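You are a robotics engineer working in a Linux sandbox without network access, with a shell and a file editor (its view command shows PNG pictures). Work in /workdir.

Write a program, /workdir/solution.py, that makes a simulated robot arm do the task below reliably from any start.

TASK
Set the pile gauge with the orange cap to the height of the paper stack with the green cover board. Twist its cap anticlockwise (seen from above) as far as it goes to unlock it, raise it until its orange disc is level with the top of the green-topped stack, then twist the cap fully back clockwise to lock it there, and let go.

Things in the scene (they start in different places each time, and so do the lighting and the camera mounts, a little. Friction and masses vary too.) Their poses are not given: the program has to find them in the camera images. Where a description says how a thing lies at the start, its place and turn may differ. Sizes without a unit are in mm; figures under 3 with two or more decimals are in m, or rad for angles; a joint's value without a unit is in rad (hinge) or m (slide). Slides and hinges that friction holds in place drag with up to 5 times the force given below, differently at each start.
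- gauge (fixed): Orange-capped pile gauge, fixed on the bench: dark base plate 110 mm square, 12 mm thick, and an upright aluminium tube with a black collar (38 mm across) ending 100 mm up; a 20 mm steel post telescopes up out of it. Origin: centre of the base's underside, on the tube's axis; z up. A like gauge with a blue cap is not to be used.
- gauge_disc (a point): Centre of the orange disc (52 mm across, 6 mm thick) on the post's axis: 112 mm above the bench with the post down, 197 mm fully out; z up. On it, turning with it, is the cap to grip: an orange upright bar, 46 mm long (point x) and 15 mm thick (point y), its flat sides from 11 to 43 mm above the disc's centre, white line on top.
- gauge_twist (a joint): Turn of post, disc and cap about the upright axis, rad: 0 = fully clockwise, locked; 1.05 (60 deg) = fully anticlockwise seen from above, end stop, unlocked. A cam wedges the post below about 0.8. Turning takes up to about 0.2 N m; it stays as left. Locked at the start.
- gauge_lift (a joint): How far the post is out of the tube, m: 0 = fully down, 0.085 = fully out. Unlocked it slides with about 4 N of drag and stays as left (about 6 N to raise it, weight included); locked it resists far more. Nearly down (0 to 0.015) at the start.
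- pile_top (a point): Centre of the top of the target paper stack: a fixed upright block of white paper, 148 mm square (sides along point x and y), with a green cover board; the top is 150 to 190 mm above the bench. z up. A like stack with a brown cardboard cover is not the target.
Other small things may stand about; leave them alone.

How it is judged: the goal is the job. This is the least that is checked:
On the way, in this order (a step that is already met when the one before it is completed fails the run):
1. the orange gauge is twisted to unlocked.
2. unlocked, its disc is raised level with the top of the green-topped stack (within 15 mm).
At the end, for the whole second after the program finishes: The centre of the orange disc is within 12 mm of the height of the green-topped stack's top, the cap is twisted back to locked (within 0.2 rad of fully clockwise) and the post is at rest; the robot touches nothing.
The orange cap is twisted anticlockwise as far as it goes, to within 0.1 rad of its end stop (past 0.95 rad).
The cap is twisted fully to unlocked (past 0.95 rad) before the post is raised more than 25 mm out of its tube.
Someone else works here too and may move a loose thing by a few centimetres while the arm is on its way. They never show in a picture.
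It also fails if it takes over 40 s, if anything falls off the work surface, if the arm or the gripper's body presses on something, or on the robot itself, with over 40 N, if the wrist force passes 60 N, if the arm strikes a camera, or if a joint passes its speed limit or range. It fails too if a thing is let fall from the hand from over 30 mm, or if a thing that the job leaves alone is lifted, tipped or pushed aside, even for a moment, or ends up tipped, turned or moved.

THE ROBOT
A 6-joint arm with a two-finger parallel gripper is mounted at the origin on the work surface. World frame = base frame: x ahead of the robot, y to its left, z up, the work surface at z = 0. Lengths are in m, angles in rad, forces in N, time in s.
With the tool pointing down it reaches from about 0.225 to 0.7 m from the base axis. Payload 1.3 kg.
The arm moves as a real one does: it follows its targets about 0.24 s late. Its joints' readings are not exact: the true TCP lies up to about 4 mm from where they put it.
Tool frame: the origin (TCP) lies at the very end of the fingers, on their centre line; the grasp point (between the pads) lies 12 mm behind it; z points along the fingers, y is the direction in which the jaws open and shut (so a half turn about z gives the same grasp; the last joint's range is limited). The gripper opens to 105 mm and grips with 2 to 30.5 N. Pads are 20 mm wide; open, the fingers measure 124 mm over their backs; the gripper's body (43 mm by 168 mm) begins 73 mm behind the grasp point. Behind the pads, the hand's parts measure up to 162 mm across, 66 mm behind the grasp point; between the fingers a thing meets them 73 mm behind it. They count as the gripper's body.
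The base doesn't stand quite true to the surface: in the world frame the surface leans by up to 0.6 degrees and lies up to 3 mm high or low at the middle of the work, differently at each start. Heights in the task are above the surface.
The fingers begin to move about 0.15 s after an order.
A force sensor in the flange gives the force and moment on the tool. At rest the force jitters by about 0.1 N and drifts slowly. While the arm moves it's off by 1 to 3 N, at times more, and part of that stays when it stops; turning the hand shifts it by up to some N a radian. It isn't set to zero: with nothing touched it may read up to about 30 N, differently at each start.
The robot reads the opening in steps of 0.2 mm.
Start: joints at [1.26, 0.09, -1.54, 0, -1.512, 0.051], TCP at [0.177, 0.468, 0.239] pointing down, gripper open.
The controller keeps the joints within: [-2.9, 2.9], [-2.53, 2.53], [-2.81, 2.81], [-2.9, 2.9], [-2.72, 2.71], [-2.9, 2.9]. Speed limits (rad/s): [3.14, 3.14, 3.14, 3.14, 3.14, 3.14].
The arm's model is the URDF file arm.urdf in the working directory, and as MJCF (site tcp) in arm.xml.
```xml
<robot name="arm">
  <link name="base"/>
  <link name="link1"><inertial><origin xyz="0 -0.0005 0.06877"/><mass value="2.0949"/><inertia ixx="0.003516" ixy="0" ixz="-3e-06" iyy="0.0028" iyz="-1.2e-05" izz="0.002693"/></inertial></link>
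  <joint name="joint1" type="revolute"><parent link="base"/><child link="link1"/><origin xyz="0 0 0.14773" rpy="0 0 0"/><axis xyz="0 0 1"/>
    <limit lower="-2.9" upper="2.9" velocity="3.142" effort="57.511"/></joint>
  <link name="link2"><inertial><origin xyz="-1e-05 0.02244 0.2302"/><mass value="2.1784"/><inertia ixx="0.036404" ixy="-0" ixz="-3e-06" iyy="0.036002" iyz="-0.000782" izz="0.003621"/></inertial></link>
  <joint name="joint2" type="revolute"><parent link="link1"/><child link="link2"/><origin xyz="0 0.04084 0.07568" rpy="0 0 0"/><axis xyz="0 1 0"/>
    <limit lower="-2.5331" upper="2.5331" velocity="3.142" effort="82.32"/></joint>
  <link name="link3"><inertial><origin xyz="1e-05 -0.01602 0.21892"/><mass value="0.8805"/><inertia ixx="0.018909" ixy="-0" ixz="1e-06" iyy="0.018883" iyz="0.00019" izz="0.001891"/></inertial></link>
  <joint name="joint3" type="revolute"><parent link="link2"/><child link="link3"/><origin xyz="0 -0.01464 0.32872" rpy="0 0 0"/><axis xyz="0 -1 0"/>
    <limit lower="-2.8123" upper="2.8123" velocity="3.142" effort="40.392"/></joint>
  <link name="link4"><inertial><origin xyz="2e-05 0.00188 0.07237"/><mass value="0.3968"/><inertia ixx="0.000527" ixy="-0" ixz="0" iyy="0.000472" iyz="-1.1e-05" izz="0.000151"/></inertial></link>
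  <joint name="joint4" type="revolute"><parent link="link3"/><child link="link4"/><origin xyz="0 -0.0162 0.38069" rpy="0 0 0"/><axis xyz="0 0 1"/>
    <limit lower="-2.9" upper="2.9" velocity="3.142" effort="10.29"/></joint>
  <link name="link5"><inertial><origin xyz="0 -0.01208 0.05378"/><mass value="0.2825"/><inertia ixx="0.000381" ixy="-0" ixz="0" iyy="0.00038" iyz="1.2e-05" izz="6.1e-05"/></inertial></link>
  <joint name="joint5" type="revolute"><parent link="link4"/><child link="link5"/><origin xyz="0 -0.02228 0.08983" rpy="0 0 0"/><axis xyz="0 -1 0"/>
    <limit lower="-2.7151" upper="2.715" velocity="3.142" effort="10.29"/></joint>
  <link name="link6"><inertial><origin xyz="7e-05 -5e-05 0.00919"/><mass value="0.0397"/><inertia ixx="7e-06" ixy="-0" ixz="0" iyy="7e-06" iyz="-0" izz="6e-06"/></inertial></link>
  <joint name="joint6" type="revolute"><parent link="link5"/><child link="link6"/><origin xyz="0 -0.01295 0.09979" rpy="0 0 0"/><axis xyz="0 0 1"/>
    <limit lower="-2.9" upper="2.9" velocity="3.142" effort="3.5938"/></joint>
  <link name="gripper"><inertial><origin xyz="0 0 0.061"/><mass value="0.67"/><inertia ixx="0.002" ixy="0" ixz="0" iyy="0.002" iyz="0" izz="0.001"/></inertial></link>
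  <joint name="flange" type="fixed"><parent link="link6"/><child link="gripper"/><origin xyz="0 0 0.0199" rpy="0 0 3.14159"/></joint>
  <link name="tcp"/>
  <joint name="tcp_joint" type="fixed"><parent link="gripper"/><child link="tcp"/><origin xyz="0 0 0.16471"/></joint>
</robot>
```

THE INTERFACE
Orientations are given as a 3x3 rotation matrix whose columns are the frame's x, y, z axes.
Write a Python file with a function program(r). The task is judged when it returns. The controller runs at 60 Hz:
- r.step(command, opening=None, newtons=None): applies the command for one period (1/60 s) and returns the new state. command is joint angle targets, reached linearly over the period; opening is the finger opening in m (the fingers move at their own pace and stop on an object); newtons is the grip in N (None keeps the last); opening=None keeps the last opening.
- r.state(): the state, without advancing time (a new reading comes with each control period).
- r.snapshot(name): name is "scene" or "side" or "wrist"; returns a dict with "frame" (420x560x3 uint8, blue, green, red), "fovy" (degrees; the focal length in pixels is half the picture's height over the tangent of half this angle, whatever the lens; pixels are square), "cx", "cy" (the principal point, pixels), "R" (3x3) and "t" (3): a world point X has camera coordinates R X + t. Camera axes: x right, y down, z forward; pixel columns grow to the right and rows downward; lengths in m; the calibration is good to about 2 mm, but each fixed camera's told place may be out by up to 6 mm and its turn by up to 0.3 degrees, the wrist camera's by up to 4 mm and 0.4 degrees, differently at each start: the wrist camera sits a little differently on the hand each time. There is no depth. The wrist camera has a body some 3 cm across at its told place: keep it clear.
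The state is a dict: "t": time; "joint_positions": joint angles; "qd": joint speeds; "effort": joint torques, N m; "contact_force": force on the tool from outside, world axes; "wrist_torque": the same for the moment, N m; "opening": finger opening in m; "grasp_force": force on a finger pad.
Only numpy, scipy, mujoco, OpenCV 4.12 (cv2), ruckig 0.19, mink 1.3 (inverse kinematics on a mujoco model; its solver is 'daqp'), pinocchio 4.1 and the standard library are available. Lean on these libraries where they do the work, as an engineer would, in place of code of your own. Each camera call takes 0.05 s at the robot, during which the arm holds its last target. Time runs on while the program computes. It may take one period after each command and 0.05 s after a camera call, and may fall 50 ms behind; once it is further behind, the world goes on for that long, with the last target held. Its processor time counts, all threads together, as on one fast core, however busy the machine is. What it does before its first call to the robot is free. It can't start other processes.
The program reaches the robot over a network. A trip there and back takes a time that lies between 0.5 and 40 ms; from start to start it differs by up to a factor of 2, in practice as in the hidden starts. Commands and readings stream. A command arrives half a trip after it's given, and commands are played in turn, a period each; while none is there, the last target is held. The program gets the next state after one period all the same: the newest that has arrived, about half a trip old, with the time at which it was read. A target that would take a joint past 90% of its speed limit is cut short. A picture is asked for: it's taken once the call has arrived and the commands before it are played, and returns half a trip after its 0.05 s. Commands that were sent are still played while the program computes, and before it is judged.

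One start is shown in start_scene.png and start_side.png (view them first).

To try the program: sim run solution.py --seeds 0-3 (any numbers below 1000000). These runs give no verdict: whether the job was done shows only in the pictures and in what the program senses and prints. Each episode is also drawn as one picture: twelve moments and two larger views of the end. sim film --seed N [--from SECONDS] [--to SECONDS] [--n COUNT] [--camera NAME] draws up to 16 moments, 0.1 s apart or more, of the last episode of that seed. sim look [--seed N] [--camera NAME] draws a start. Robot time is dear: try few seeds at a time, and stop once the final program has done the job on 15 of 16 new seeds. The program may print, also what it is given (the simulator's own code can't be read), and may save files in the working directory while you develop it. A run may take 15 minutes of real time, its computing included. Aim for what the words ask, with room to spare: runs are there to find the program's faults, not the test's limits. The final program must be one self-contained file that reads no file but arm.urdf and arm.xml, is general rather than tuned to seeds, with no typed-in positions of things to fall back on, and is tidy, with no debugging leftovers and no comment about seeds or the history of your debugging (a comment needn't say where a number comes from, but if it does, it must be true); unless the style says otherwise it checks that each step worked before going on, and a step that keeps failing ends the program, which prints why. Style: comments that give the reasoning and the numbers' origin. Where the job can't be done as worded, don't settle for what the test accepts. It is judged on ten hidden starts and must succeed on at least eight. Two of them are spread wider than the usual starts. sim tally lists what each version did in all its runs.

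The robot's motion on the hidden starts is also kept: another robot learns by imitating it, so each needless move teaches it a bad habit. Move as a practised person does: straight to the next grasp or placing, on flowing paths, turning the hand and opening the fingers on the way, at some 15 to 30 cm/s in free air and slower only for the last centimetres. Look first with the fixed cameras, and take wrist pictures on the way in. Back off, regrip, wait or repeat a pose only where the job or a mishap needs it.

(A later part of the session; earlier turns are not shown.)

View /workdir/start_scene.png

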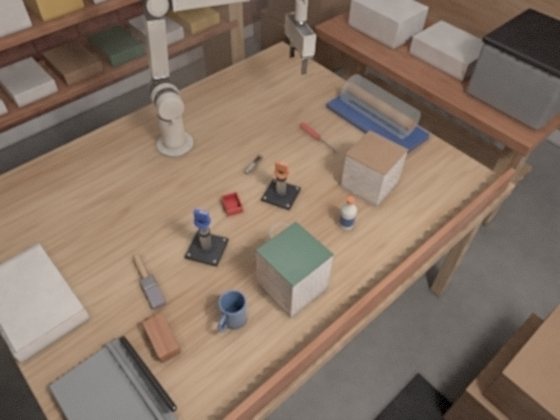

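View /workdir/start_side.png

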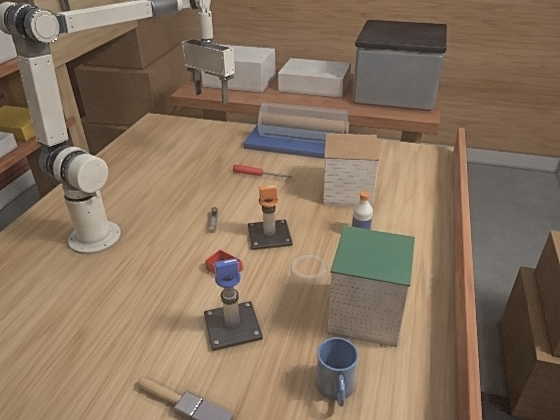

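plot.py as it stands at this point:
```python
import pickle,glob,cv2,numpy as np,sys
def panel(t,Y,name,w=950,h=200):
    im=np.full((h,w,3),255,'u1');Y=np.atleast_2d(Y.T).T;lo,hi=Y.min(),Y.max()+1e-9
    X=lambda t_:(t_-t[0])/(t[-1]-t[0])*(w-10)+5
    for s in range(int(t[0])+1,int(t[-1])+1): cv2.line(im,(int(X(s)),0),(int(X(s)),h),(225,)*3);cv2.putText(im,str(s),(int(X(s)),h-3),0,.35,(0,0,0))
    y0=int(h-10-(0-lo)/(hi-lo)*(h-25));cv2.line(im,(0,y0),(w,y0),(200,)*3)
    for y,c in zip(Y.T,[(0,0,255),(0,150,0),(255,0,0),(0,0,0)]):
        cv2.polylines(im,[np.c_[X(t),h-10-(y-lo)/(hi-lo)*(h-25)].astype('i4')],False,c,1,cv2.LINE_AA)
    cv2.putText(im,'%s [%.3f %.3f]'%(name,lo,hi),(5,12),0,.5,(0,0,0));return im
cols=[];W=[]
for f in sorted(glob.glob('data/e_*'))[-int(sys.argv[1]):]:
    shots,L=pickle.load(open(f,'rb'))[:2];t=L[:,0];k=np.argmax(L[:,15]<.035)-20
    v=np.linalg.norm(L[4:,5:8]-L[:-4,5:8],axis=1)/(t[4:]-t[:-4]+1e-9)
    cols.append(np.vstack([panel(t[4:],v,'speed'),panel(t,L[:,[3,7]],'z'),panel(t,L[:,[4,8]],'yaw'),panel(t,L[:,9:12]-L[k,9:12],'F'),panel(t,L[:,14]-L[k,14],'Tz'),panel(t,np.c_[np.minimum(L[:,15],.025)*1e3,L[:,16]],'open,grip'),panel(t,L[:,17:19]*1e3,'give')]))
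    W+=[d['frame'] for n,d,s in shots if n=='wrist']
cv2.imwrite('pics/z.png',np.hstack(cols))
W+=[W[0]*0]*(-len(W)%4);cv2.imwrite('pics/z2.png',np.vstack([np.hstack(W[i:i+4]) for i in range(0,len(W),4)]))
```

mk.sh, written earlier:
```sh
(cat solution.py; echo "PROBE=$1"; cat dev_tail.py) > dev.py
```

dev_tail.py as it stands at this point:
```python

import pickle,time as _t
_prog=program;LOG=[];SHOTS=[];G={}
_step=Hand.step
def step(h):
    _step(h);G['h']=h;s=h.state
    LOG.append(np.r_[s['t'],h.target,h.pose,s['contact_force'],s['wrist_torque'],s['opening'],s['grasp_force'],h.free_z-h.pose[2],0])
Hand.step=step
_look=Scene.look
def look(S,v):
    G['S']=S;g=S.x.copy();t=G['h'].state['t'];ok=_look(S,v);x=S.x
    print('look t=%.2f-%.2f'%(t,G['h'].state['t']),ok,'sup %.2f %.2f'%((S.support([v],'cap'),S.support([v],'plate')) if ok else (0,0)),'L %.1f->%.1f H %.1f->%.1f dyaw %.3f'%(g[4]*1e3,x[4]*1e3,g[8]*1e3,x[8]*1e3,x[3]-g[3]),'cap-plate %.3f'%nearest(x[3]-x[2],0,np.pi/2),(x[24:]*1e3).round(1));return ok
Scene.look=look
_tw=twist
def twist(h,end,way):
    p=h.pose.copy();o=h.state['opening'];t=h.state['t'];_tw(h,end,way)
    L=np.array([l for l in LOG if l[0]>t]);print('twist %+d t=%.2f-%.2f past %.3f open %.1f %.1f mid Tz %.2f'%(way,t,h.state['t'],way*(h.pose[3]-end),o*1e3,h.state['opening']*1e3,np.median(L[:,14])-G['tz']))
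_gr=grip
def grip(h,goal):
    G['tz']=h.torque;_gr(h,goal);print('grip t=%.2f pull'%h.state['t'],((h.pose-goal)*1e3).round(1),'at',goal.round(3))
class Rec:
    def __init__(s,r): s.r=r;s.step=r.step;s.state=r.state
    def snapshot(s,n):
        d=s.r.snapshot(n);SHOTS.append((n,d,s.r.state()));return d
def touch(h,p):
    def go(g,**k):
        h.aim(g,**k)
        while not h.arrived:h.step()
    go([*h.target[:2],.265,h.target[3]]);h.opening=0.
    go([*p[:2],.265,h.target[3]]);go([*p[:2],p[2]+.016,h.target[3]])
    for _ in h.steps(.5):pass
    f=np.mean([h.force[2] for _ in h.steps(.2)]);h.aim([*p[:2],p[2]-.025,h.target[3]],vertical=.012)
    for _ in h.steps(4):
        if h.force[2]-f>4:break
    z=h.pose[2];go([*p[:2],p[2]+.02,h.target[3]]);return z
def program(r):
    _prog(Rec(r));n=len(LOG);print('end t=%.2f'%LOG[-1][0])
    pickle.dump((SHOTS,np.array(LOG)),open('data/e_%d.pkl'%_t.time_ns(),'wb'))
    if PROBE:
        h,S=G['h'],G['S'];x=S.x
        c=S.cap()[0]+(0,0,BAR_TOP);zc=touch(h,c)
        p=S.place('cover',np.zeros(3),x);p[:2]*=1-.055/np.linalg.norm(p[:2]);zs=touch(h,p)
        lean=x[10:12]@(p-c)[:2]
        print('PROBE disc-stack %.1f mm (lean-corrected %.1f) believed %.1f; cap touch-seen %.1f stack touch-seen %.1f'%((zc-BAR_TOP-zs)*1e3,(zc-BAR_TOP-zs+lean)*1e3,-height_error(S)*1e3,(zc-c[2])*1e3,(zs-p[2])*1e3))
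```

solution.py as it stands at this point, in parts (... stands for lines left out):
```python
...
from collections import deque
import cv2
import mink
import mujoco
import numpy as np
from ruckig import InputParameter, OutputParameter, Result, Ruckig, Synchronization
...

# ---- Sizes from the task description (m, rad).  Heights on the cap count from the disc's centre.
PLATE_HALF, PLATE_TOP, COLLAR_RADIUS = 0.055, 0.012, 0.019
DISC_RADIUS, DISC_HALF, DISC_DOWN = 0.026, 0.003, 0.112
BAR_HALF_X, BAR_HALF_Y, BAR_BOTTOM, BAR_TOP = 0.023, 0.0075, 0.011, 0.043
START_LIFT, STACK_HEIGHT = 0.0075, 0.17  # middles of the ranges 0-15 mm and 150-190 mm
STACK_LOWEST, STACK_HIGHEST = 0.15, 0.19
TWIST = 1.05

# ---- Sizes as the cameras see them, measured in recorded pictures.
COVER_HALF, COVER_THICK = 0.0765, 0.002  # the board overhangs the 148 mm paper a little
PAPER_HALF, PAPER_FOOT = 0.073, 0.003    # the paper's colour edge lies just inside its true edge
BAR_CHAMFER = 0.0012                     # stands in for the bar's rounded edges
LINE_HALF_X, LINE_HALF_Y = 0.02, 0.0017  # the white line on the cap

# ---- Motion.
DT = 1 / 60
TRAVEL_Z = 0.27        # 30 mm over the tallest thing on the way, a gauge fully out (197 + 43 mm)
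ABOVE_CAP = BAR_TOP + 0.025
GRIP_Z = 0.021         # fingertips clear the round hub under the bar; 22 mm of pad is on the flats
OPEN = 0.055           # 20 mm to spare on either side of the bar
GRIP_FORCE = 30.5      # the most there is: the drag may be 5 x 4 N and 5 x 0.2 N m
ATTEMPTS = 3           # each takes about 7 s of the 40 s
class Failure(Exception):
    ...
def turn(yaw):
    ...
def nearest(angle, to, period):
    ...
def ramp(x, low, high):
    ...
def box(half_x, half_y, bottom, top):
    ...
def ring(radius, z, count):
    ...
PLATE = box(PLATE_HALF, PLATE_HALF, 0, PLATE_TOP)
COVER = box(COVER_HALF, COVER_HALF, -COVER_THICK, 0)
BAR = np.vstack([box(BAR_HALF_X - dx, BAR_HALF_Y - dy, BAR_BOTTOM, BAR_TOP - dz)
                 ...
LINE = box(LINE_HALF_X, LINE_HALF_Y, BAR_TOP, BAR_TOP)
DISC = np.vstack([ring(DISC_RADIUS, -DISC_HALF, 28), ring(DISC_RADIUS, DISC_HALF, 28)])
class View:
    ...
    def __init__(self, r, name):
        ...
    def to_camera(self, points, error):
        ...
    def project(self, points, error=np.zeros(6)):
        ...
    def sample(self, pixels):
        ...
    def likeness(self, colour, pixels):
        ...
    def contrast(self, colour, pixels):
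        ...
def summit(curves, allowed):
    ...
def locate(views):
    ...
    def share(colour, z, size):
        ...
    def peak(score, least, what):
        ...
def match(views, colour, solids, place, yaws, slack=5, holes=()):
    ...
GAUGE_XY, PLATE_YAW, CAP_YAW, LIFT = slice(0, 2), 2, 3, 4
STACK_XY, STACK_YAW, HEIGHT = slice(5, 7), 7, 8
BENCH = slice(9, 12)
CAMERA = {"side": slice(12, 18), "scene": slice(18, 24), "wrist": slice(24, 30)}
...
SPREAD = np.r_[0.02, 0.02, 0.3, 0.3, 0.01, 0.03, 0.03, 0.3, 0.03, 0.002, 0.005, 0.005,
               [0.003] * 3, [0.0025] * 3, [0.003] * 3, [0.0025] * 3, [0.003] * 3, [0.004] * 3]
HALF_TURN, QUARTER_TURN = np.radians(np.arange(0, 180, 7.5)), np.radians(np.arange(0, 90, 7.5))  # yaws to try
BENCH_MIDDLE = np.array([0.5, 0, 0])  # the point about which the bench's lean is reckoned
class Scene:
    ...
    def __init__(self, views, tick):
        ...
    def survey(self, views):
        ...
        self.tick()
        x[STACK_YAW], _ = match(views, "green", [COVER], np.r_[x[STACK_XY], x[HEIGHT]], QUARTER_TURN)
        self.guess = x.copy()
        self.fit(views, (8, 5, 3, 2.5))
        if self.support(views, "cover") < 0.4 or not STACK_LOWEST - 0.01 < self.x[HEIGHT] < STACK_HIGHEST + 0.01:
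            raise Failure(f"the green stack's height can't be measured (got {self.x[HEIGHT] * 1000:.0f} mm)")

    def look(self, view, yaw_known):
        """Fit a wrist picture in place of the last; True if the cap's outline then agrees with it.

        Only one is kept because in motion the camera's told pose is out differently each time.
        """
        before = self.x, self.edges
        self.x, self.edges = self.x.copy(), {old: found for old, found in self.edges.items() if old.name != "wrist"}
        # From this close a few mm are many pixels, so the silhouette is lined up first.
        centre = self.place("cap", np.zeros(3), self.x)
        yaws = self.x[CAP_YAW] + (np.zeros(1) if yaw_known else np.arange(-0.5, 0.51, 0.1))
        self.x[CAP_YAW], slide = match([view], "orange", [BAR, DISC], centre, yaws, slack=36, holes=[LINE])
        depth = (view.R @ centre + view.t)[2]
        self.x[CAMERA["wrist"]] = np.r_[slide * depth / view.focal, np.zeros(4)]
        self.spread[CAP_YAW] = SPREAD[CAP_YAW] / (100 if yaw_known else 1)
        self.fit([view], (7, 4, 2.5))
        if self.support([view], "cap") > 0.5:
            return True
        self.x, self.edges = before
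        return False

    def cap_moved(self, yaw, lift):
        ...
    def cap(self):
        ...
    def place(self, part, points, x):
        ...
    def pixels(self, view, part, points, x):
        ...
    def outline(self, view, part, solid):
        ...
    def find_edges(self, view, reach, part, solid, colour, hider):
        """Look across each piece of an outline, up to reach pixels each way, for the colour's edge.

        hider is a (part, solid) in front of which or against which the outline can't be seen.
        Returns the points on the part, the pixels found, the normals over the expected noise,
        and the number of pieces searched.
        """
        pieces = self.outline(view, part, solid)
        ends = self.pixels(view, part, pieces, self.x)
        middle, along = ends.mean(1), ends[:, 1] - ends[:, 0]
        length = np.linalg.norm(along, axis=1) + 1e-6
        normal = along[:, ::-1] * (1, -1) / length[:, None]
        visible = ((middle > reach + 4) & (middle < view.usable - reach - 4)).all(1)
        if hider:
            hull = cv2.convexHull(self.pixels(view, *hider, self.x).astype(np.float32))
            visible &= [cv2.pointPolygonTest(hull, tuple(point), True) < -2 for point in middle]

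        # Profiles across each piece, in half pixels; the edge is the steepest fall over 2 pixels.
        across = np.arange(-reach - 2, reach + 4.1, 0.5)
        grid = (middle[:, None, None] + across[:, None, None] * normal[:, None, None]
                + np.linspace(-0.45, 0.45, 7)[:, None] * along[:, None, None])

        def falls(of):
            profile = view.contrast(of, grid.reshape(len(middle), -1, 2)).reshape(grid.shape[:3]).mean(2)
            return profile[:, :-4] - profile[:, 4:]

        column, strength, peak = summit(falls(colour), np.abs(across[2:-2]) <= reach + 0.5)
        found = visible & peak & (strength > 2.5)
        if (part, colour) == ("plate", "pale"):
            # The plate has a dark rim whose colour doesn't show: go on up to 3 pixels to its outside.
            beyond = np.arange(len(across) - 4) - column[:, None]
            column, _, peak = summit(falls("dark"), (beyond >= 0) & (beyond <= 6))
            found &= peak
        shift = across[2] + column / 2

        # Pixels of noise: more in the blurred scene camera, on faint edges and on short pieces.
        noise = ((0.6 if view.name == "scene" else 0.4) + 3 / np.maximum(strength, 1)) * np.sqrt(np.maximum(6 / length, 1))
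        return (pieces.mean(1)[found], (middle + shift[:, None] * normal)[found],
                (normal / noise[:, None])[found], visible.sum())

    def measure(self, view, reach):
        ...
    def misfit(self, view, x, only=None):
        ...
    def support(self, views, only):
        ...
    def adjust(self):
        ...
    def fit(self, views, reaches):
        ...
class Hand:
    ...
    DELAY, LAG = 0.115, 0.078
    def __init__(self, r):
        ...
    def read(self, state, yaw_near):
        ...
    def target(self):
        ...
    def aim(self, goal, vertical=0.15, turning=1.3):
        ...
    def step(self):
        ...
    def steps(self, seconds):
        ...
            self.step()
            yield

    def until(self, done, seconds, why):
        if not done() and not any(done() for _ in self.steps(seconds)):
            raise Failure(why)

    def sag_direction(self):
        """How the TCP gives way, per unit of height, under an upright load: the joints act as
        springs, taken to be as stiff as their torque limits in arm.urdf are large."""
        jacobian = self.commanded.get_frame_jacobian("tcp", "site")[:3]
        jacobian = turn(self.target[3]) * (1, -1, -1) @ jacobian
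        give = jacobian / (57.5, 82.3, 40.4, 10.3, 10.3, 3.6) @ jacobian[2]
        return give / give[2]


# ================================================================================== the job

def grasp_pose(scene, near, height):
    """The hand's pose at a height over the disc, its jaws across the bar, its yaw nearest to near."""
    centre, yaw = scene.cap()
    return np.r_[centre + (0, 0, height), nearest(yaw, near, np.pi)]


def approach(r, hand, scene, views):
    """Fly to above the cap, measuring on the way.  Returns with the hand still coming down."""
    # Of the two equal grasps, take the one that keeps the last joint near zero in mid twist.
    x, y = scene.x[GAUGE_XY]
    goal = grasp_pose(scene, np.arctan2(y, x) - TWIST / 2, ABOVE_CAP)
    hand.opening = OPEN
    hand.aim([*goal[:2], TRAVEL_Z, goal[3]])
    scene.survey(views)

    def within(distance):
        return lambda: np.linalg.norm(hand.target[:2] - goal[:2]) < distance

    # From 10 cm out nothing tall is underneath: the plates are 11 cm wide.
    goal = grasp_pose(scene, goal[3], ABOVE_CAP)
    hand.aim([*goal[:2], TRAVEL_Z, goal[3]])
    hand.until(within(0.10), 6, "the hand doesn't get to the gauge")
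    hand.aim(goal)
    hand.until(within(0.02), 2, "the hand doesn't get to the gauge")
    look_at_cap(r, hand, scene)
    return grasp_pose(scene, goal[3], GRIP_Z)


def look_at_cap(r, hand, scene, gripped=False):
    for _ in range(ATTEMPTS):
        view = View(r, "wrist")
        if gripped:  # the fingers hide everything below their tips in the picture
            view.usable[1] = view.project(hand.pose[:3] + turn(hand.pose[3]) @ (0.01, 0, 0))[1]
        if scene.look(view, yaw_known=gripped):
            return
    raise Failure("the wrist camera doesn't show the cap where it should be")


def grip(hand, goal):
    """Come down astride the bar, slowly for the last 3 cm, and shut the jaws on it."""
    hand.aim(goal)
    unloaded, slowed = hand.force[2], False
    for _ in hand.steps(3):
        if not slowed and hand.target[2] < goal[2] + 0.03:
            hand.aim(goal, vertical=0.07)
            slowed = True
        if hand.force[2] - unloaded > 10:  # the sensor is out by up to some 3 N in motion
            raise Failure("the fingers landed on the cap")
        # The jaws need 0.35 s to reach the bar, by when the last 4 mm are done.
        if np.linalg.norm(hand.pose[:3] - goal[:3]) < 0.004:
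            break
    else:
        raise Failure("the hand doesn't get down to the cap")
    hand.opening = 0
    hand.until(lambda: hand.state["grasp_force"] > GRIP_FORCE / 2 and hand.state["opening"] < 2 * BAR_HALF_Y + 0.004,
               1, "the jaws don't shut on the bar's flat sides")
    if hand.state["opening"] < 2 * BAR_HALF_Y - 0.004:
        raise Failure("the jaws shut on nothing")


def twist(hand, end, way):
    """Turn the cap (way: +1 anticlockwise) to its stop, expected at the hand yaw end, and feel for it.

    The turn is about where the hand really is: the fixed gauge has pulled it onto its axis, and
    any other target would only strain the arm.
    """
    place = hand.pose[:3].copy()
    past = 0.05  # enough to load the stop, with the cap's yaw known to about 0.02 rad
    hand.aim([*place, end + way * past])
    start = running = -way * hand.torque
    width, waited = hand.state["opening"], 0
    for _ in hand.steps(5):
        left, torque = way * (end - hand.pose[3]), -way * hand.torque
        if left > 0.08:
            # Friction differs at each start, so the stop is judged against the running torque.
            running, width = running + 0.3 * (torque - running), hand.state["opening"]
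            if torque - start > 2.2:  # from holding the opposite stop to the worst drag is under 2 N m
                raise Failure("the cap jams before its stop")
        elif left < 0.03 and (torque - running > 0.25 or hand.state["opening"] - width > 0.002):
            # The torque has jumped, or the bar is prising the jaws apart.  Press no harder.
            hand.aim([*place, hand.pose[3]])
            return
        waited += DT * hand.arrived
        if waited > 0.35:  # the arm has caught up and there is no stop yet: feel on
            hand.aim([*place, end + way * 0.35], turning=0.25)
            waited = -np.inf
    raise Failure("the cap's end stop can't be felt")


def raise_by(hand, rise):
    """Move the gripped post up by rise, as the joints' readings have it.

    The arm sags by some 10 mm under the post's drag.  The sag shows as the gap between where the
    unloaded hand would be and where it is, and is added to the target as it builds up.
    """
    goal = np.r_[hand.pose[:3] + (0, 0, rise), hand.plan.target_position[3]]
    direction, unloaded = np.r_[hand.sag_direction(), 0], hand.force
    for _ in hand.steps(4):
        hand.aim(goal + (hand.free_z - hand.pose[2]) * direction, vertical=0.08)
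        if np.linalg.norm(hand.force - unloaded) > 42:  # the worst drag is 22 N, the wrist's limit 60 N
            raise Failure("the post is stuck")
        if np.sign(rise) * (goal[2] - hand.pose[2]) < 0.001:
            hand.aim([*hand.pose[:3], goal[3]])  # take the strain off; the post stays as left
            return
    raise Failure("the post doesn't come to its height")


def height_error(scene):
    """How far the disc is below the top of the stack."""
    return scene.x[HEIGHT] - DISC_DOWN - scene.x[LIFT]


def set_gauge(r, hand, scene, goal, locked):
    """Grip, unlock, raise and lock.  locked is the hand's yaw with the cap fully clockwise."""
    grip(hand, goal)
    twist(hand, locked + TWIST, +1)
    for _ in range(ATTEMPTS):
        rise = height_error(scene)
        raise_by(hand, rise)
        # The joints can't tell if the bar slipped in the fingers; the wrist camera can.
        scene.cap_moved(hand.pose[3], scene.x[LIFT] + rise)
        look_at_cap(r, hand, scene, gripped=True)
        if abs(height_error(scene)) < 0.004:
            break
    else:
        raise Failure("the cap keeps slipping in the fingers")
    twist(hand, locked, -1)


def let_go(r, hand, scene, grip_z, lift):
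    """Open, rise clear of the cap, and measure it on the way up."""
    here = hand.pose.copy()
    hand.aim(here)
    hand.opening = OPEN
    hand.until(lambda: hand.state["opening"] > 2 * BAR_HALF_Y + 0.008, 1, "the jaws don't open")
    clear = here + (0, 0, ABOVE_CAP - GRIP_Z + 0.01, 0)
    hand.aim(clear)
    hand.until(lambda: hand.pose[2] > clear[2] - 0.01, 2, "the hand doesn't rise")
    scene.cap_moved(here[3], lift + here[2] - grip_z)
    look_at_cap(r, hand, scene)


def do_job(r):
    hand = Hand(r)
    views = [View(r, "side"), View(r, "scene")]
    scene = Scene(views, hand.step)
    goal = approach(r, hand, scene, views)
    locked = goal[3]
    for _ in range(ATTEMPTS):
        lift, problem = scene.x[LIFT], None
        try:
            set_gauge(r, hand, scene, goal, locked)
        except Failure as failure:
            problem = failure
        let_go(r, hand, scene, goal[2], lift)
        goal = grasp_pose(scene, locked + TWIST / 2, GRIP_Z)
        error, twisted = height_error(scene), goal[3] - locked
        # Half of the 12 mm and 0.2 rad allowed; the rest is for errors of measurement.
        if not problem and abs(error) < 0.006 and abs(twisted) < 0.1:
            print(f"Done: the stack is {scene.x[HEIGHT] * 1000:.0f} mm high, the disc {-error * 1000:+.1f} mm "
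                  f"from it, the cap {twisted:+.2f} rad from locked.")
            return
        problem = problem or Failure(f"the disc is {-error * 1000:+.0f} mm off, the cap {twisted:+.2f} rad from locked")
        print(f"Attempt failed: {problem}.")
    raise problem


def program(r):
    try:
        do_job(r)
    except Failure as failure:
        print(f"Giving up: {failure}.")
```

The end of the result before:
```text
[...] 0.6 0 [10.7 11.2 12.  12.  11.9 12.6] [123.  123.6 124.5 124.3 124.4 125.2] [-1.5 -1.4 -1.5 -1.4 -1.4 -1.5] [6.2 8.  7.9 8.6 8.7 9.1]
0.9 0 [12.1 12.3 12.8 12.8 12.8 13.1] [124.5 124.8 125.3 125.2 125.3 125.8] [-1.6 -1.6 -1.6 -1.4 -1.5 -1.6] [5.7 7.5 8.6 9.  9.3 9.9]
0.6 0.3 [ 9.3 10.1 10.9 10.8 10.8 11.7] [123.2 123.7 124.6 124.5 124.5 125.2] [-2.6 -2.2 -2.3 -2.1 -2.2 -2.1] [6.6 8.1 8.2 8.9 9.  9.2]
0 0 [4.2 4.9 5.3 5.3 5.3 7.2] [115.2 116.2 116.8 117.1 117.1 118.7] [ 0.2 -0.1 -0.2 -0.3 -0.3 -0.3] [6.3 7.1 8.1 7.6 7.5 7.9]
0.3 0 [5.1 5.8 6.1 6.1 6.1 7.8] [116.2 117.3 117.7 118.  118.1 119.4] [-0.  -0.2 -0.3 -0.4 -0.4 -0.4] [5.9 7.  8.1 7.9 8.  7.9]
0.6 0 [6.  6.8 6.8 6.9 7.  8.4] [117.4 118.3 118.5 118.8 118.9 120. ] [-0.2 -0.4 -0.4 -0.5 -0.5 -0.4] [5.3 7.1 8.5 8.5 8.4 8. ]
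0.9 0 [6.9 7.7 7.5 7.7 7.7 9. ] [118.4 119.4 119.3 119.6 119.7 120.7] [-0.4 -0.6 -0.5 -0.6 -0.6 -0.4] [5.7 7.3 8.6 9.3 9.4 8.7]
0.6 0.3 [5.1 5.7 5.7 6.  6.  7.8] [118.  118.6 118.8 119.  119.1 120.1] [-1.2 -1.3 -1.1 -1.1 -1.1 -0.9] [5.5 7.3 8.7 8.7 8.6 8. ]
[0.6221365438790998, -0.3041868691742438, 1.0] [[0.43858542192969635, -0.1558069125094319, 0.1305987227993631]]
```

```bash
cd /workdir; python - <<'E'
s=open('solution.py').read()
s=s.replace('''        shift = across[2] + column / 2
''','''        shift = across[2] + column / 2 + (ORANGE_INSET if (view.name, colour) == ("wrist", "orange") else 0)
''')
s=s.replace('''  # the white line on the cap
''','''  # the white line on the cap
ORANGE_INSET = 0.7                       # pixels by which the wrist camera's orange edges lie inside
''').replace('SHARP=["orange","white","grey"]\n','')
a=s.index('    def sag_direction');b=s.index('# ================================================================================== the job')
s=s[:a].rstrip()+'\n\n\n'+s[b:]
a=s.index('def grasp_pose')
s=s[:a]+'''def grasp_pose(scene, near, height):
    """The hand's pose at a height over the disc, its jaws across the bar, its yaw nearest to near."""
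    centre, yaw = scene.cap()
    return np.r_[centre + (0, 0, height), nearest(yaw, near, np.pi)]


def height_error(scene):
    """How far the disc is below the top of the stack."""
    return np.clip(scene.x[HEIGHT], STACK_LOWEST, STACK_HIGHEST) - DISC_DOWN - scene.x[LIFT]


def look_at_cap(r, scene):
    if not any(scene.look(View(r, "wrist")) for _ in range(ATTEMPTS)):
        raise Failure("the wrist camera doesn't show the cap where it should be")


def approach(r, hand, scene, views):
    """Fly to above the cap, measuring on the way.  Returns with the hand still coming down."""
    # Of the two equal grasps, take the one that keeps the last joint near zero in mid twist.
    x, y = scene.x[GAUGE_XY]
    goal = grasp_pose(scene, np.arctan2(y, x) - TWIST / 2, ABOVE_CAP)
    hand.opening = OPEN
    hand.aim([*goal[:2], TRAVEL_Z, goal[3]])
    scene.survey(views)
    goal = grasp_pose(scene, goal[3], ABOVE_CAP)
    hand.aim([*goal[:2], TRAVEL_Z, goal[3]])

    def within(distance):
        hand.until(lambda: np.linalg.norm(hand.target[:2] - goal[:2]) < distance, 6, "the hand doesn't get to the gauge")

    within(0.10)  # starting down from here, the hand is nearly over its own gauge before it is low
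    hand.aim(goal)
    within(0.02)
    look_at_cap(r, scene)


def come_down(r, hand, scene):
    """Bring the fingers down astride the bar, slowly for the last 3 cm.  Returns the bar's yaw."""
    goal = grasp_pose(scene, hand.plan.target_position[3], GRIP_Z)
    unloaded = hand.force[2]

    def until(done):
        hand.until(lambda: done() or hand.force[2] - unloaded > 10, 3, "the hand doesn't get down to the cap")
        if not done():  # 10 N is well above the 3 N by which the sensor is out in motion
            raise Failure("the fingers landed on the cap")

    hand.aim(goal)
    until(lambda: hand.target[2] < goal[2] + 0.03)
    hand.aim(goal, vertical=0.07)
    if scene.look(View(r, "wrist")):  # nearer and steadier than the last picture, so more exact
        goal = grasp_pose(scene, goal[3], GRIP_Z)
        hand.aim(goal, vertical=0.07)
    # The jaws need 0.35 s to reach the bar, by when the last 4 mm are done.
    until(lambda: np.linalg.norm(hand.pose[:3] - goal[:3]) < 0.004)
    return goal[3]


def grip(hand):
    hand.opening = 0
    thickness = 2 * BAR_HALF_Y  # the hub under the bar would hold the jaws 7 mm wider
    hand.until(lambda: hand.state["grasp_force"] > GRIP_FORCE / 2 and abs(hand.state["opening"] - thickness) < 0.004,
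               1, "the jaws don't shut on the bar's flat sides")


def twist(hand, end, way):
    """Turn the cap (way: +1 anticlockwise) to its stop, expected at the hand yaw end, and feel for it."""
    # Turn about where the hand really is: the fixed gauge has pulled it onto its axis, and any
    # other target would only strain the arm.
    place = hand.pose[:3].copy()
    hand.aim([*place, end + way * 0.05])  # enough to load the stop, with the yaw known to about 0.02 rad
    start = running = -way * hand.torque
    width, waited = hand.state["opening"], 0
    for _ in hand.steps(5):
        left, torque = way * (end - hand.pose[3]), -way * hand.torque
        if left > 0.08:
            # Friction differs at each start, so the stop is judged against the running torque.
            running, width = running + 0.3 * (torque - running), hand.state["opening"]
            if torque - start > 2.2:  # start may hold 1 N m the other way, and the worst drag is 1 N m
                raise Failure("the cap jams before its stop")
        elif left < 0.03 and (torque - running > 0.25 or hand.state["opening"] - width > 0.002):
            # The torque has jumped, or the bar is prising the jaws apart.  Press no harder.
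            hand.aim([*place, hand.pose[3]])
            return
        waited += DT * hand.arrived
        if waited > 0.35:  # the arm has caught up and there is no stop yet: feel on
            hand.aim([*place, end + way * 0.35], turning=0.25)
    raise Failure("the cap's end stop can't be felt")


def raise_by(hand, rise):
    """Move the gripped post up by rise, as the joints' readings have it.

    The joints give under the post's drag: in recorded lifts the hand sagged by about 10 mm and
    pulled towards the base as if by half as much.  The sag shows as the gap between where the
    unloaded hand would be and where it is, and is added to the target in that direction.
    """
    way = np.sign(rise)
    goal = np.r_[hand.pose[:3] + (0, 0, rise), hand.plan.target_position[3]]
    direction = np.r_[0.5 * goal[:2] / np.linalg.norm(goal[:2]), 1, 0]
    start, unloaded = hand.pose[2], hand.force
    for _ in hand.steps(4):
        sag = hand.free_z - hand.pose[2]
        if way * (hand.pose[2] - start) < 0.001:  # until the post breaks loose, expect the least there can be
            sag = way * max(way * sag, 0.005)
        hand.aim(goal + sag * direction, vertical=0.08)
        if np.linalg.norm(hand.force - unloaded) > 42:  # the worst drag is 22 N, the wrist's limit 60 N
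            raise Failure("the post is stuck")
        if way * (goal[2] - hand.pose[2]) < 0.0015:  # the lagging arm coasts through the rest
            hand.aim([*goal[:2], hand.pose[2], goal[3]])  # take the strain off; the post stays as left
            return
    raise Failure("the post doesn't come to its height")


def unlock_raise_lock(r, hand, scene, locked):
    """Work the gripped cap.  locked is the hand's yaw with the cap fully clockwise."""
    held = hand.pose[2] - scene.x[LIFT]
    try:
        twist(hand, locked + TWIST, +1)
        for _ in range(ATTEMPTS):
            raise_by(hand, height_error(scene))
            # The joints can't tell if the bar slipped in the fingers; the wrist camera can.
            # The fingers hide all that is below their tips in its picture.
            view = View(r, "wrist")
            view.usable[1] = view.project(hand.pose[:3] + turn(hand.pose[3]) @ (PAD_HALF, 0, 0))[1]
            scene.cap_moved(hand.pose[3], hand.pose[2] - held)
            scene.look(view, yaw_known=True)  # if it fails, the look after letting go still checks
            held = hand.pose[2] - scene.x[LIFT]
            if abs(height_error(scene)) < 0.004:
                break
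        twist(hand, locked, -1)
    finally:
        scene.cap_moved(hand.pose[3], hand.pose[2] - held)


def let_go(r, hand, scene):
    """Open, rise clear of the cap, and measure it on the way up."""
    here = hand.pose.copy()
    hand.aim(here)
    hand.opening = OPEN
    hand.until(lambda: hand.state["opening"] > 2 * BAR_HALF_Y + 0.01, 1, "the jaws don't open")
    clear = here + (0, 0, ABOVE_CAP - GRIP_Z + 0.01, 0)
    hand.aim(clear)
    hand.until(lambda: hand.pose[2] > clear[2] - 0.01, 2, "the hand doesn't rise")
    look_at_cap(r, scene)


def do_job(r):
    hand = Hand(r)
    views = [View(r, "side"), View(r, "scene")]
    scene = Scene(views, hand.step)
    approach(r, hand, scene, views)
    locked = None
    for _ in range(ATTEMPTS):
        problem = None
        try:
            yaw = come_down(r, hand, scene)
            locked = yaw if locked is None else locked  # the cap is locked at the start
            grip(hand)
            unlock_raise_lock(r, hand, scene, locked)
        except Failure as failure:
            problem = failure
        let_go(r, hand, scene)
        if not problem:
            above, twisted = -height_error(scene), nearest(scene.cap()[1] - locked, 0, np.pi)
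            result = f"the disc is {above * 1000:+.1f} mm from the stack's top, the cap {twisted:+.2f} rad from locked"
            # Half of the 12 mm and 0.2 rad allowed; the rest is for errors of measurement.
            if abs(above) < 0.006 and abs(twisted) < 0.1:
                print(f"Done: {result}.")
                return
            problem = Failure(result)
        print(f"Attempt failed: {problem}.")
    raise problem


def program(r):
    try:
        do_job(r)
    except Failure as failure:
        print(f"Giving up: {failure}.")
'''
s=s.replace('def look(self, view, yaw_known):','def look(self, view, yaw_known=False):').replace('TWIST = 1.05\n','TWIST = 1.05\nPAD_HALF = 0.01\n')
open('solution.py','w').write(s)
t=open('dev_tail.py').read()
t=t.replace('def look(S,v):','def look(S,v,yaw_known=False):').replace('_look(S,v)','_look(S,v,yaw_known)')
t=t.replace("def grip(h,goal):\n    G['tz']=h.torque;_gr(h,goal)","def grip(h):\n    G['tz']=h.torque;goal=np.array(h.plan.target_position);_gr(h)")
open('dev_tail.py','w').write(t)
E
sh mk.sh 1; sim run dev.py --seeds 0-5; python plot.py 2
```

View /workdir/pics/z.png

```text
seed 0: ran (22.16 s, 0.2 s of it while the program computed)
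  peaks (forces smoothed over 0.04 s; joint_speed as a share of its limit): {'wrist_N': 13.98, 'joint_speed': 0.41}
  printed:
    look t=2.87-3.19 True sup 0.80 0.98 L 11.4->12.4 H 155.8->156.0 dyaw -0.207 cap-plate 0.014 [ 2.5  0.8 -1.4  6.2 -9.  -1.9]
    look t=3.51-3.87 True sup 0.85 0.96 L 12.4->12.4 H 156.0->155.9 dyaw -0.008 cap-plate 0.008 [ 2.2  0.8 -1.3  4.9 -9.5 -2.1]
    grip t=4.62 pull [0.6 1.6 0.4 0.5] at [ 0.486 -0.104  0.146 -0.304]
    twist +1 t=4.62-6.03 past 0.006 open 14.9 14.9 mid Tz -0.22
    look t=7.02-7.20 True sup 1.00 0.97 L 42.4->43.9 H 155.9->155.9 dyaw -0.000 cap-plate -0.504 [ 4.9  0.8 -1.1  3.5 -5.3 -1.8]
    twist -1 t=7.20-8.63 past 0.012 open 15.1 14.9 mid Tz 0.14
    look t=9.73-9.92 True sup 0.84 1.00 L 44.3->47.2 H 155.9->155.9 dyaw 0.006 cap-plate -0.000 [ 0.9  0.8 -1.6  2.6 -8.8 -2.2]
    Done: the disc is +3.3 mm from the stack's top, the cap -0.01 rad from locked.
    end t=9.92
    PROBE disc-stack 3.4 mm (lean-corrected 5.6) believed 3.3; cap touch-seen 0.3 stack touch-seen -0.8
seed 1: ran (29.92 s, 0.23 s of it while the program computed)
  peaks (forces smoothed over 0.04 s; joint_speed as a share of its limit): {'wrist_N': 22.05, 'joint_speed': 0.41}
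  printed:
    look t=3.10-3.38 True sup 0.85 0.92 L 2.1->6.2 H 171.2->170.0 dyaw 0.166 cap-plate 0.023 [ 0.4  1.7 -0.4  6.  -3.6 -1.2]
    look t=3.67-4.03 True sup 0.82 0.93 L 6.2->6.7 H 170.0->170.7 dyaw -0.026 cap-plate -0.006 [-0.3  1.5 -0.5  4.2 -1.1 -0.6]
    grip t=4.74 pull [ 1.3 -2.   0.4  1.1] at [ 0.436 -0.154  0.14   0.532]
    twist +1 t=4.74-6.16 past 0.010 open 14.9 14.9 mid Tz -0.22
    look t=7.44-7.62 True sup 1.00 0.98 L 57.2->60.5 H 170.7->170.7 dyaw 0.000 cap-plate -0.514 [-0.   3.7  1.2  2.3  4.   0.4]
    twist -1 t=7.62-9.03 past 0.002 open 15.1 14.9 mid Tz 0.34
    look t=10.12-10.31 True sup 0.86 0.80 L 61.2->65.2 H 170.7->170.7 dyaw 0.015 cap-plate 0.008 [-0.2  0.9 -0.6  3.5 -0.7  0.1]
    Attempt failed: the disc is +6.5 mm from the stack's top, the cap +0.01 rad from locked.
    look t=10.71-10.89 True sup 0.84 0.94 L 65.2->64.6 H 170.7->170.7 dyaw -0.005 cap-plate 0.000 [-0.3  0.7 -0.5  2.1 -0.3 -0.7]
    grip t=11.78 pull [ 1.2 -1.8  0.4 -0.3] at [ 0.437 -0.154  0.197  0.54 ]
    twist +1 t=11.78-13.21 past 0.017 open 14.9 14.9 mid Tz -0.22
    look t=13.97-14.15 True sup 1.00 0.98 L 60.2->61.5 H 170.7->170.7 dyaw -0.000 cap-plate -0.510 [-0.   3.3  1.4  1.1  3.9  0.2]
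    twist -1 t=14.15-15.57 past 0.002 open 14.9 14.9 mid Tz 0.32
    look t=16.68-16.91 True sup 0.78 0.98 L 61.1->61.4 H 170.7->170.7 dyaw 0.014 cap-plate 0.005 [-0.2  1.6 -0.6 10.3 -0.6 -0.4]
    Done: the disc is +2.7 mm from the stack's top, the cap +0.01 rad from locked.
    end t=16.91
    PROBE disc-stack -1.6 mm (lean-corrected -2.7) believed 2.7; cap touch-seen -2.0 stack touch-seen 3.9
seed 2: ran (21.52 s, 0.23 s of it while the program computed)
  peaks (forces smoothed over 0.04 s; joint_speed as a share of its limit): {'wrist_N': 16.37, 'joint_speed': 0.41}
  printed:
    look t=2.23-2.57 True sup 0.86 1.00 L 9.1->10.6 H 158.9->157.7 dyaw -0.068 cap-plate 0.012 [ 3.5  0.5  2.2  6.9 -6.3 -1.8]
    look t=2.87-3.22 True sup 0.92 0.82 L 10.6->10.9 H 157.7->158.1 dyaw 0.008 cap-plate 0.020 [ 2.8  0.3  2.1  6.  -5.8 -1.9]
    grip t=3.95 pull [ 0.8  1.   0.4 -1. ] at [ 0.474  0.061  0.14  -0.477]
    twist +1 t=3.95-5.37 past 0.006 open 14.9 15.1 mid Tz -0.31
    look t=6.43-6.62 True sup 0.93 0.98 L 44.9->49.1 H 158.1->158.1 dyaw -0.000 cap-plate -0.495 [ 5.   2.1  2.5  6.7  1.3 -1.3]
    twist -1 t=6.62-8.12 past 0.023 open 15.1 14.9 mid Tz 0.23
    look t=9.22-9.40 True sup 0.83 0.89 L 49.7->51.4 H 158.1->158.1 dyaw 0.007 cap-plate 0.002 [ 1.5  0.8  0.6 10.  -3.8 -2.2]
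    Done: the disc is +5.3 mm from the stack's top, the cap -0.01 rad from locked.
    end t=9.40
    PROBE disc-stack 2.9 mm (lean-corrected 5.2) believed 5.3; cap touch-seen 0.9 stack touch-seen -0.5
seed 3: ran (22.27 s, 0.12 s of it while the program computed)
  peaks (forces smoothed over 0.04 s; joint_speed as a share of its limit): {'wrist_N': 18.43, 'joint_speed': 0.42}
  printed:
    look t=3.07-3.35 True sup 0.78 1.00 L 10.2->11.1 H 173.0->173.4 dyaw 0.039 cap-plate -0.007 [ 1.1  2.   2.2 11.8 -4.7 -1.4]
    look t=3.72-4.05 True sup 0.83 1.00 L 11.1->13.0 H 173.4->173.7 dyaw -0.004 cap-plate -0.012 [ 0.4  1.8  2.3 10.  -3.7 -1.2]
    grip t=4.75 pull [0.2 0.3 0.  1. ] at [ 0.406 -0.155  0.14   0.087]
    twist +1 t=4.75-6.22 past 0.020 open 14.9 14.9 mid Tz -0.32
    look t=7.40-7.58 True sup 0.86 0.98 L 60.3->60.4 H 173.7->173.7 dyaw -0.000 cap-plate -0.509 [-0.1  1.5  2.3  8.4  6.8  2.2]
    twist -1 t=7.58-8.99 past 0.003 open 15.1 14.9 mid Tz 0.24
    look t=10.09-10.27 True sup 0.84 1.00 L 61.1->65.5 H 173.7->173.7 dyaw 0.020 cap-plate 0.005 [ 0.   1.7  2.4  9.6 -2.6 -0.5]
    Done: the disc is +3.8 mm from the stack's top, the cap +0.02 rad from locked.
    end t=10.27
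    PROBE disc-stack -0.6 mm (lean-corrected 1.0) believed 3.8; cap touch-seen -1.1 stack touch-seen -1.2
seed 4: ran (19.97 s, 0.17 s of it while the program computed)
  peaks (forces smoothed over 0.04 s; joint_speed as a share of its limit): {'wrist_N': 14.15, 'joint_speed': 0.41}
  printed:
    look t=1.79-2.07 True sup 0.86 1.00 L 17.6->16.5 H 167.2->166.9 dyaw -0.009 cap-plate 0.015 [-0.3 -3.   1.7  3.2 -4.5 -2.1]
    look t=2.40-2.73 True sup 0.84 1.00 L 16.5->15.6 H 166.9->166.7 dyaw -0.005 cap-plate 0.010 [-0.9 -2.4  1.6  3.  -4.5 -1.8]
    grip t=3.50 pull [-0.  -0.1  0.3 -0.6] at [ 0.478  0.136  0.146 -0.49 ]
    twist +1 t=3.50-4.92 past 0.010 open 14.9 15.1 mid Tz -0.39
    look t=5.97-6.15 True sup 0.86 0.95 L 53.6->56.2 H 166.7->166.7 dyaw -0.000 cap-plate -0.494 [ 2.5 -3.1  2.   2.3 -1.9 -1.8]
    twist -1 t=6.15-7.63 past 0.019 open 15.1 14.9 mid Tz 0.26
    look t=8.73-8.97 True sup 0.81 1.00 L 56.8->58.3 H 166.7->166.7 dyaw 0.014 cap-plate 0.005 [-1.1 -2.2  1.6  1.7 -4.9 -1.9]
    Done: the disc is +3.7 mm from the stack's top, the cap -0.00 rad from locked.
    end t=8.97
    PROBE disc-stack -0.2 mm (lean-corrected 0.3) believed 3.7; cap touch-seen 4.7 stack touch-seen 5.7
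seed 5: ran (22.3 s, 0.05 s of it while the program computed)
  peaks (forces smoothed over 0.04 s; joint_speed as a share of its limit): {'wrist_N': 15.68, 'joint_speed': 0.41}
  printed:
    look t=2.97-3.24 True sup 0.84 0.98 L 7.3->9.0 H 160.1->160.5 dyaw -0.090 cap-plate -0.019 [ 1.6 -4.   1.9  6.7 -6.7 -0.9]
    look t=3.61-3.89 True sup 0.87 0.97 L 9.0->9.9 H 160.5->160.8 dyaw 0.027 cap-plate 0.007 [ 0.8 -4.   1.9  4.6 -6.4 -0.6]
    grip t=4.62 pull [ 0.3  1.   0.3 -1.6] at [ 0.41  -0.131  0.136 -0.254]
    twist +1 t=4.62-6.03 past 0.005 open 14.9 14.9 mid Tz 0.14
    look t=7.14-7.32 True sup 0.86 0.97 L 47.1->49.1 H 160.8->160.8 dyaw -0.000 cap-plate -0.508 [ 2.2 -4.5  2.7  6.5  1.4  1.3]
    twist -1 t=7.32-8.75 past 0.014 open 15.1 14.9 mid Tz 0.63
    look t=9.85-10.03 True sup 0.80 1.00 L 48.8->49.5 H 160.8->160.8 dyaw 0.009 cap-plate 0.001 [ 0.3 -4.3  1.9  2.6 -5.3 -0.3]
    Done: the disc is +0.6 mm from the stack's top, the cap -0.01 rad from locked.
    end t=10.03
    PROBE disc-stack -2.7 mm (lean-corrected -0.3) believed 0.6; cap touch-seen 3.1 stack touch-seen 0.4
seed 0 drawn, picture: /workdir/pics/film_35_0.png
seed 1 drawn, picture: /workdir/pics/film_35_1.png
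seed 2 drawn, picture: /workdir/pics/film_35_2.png
seed 3 drawn, picture: /workdir/pics/film_35_3.png
seed 4 drawn, picture: /workdir/pics/film_35_4.png
seed 5 drawn, picture: /workdir/pics/film_35_5.png
6 run
```

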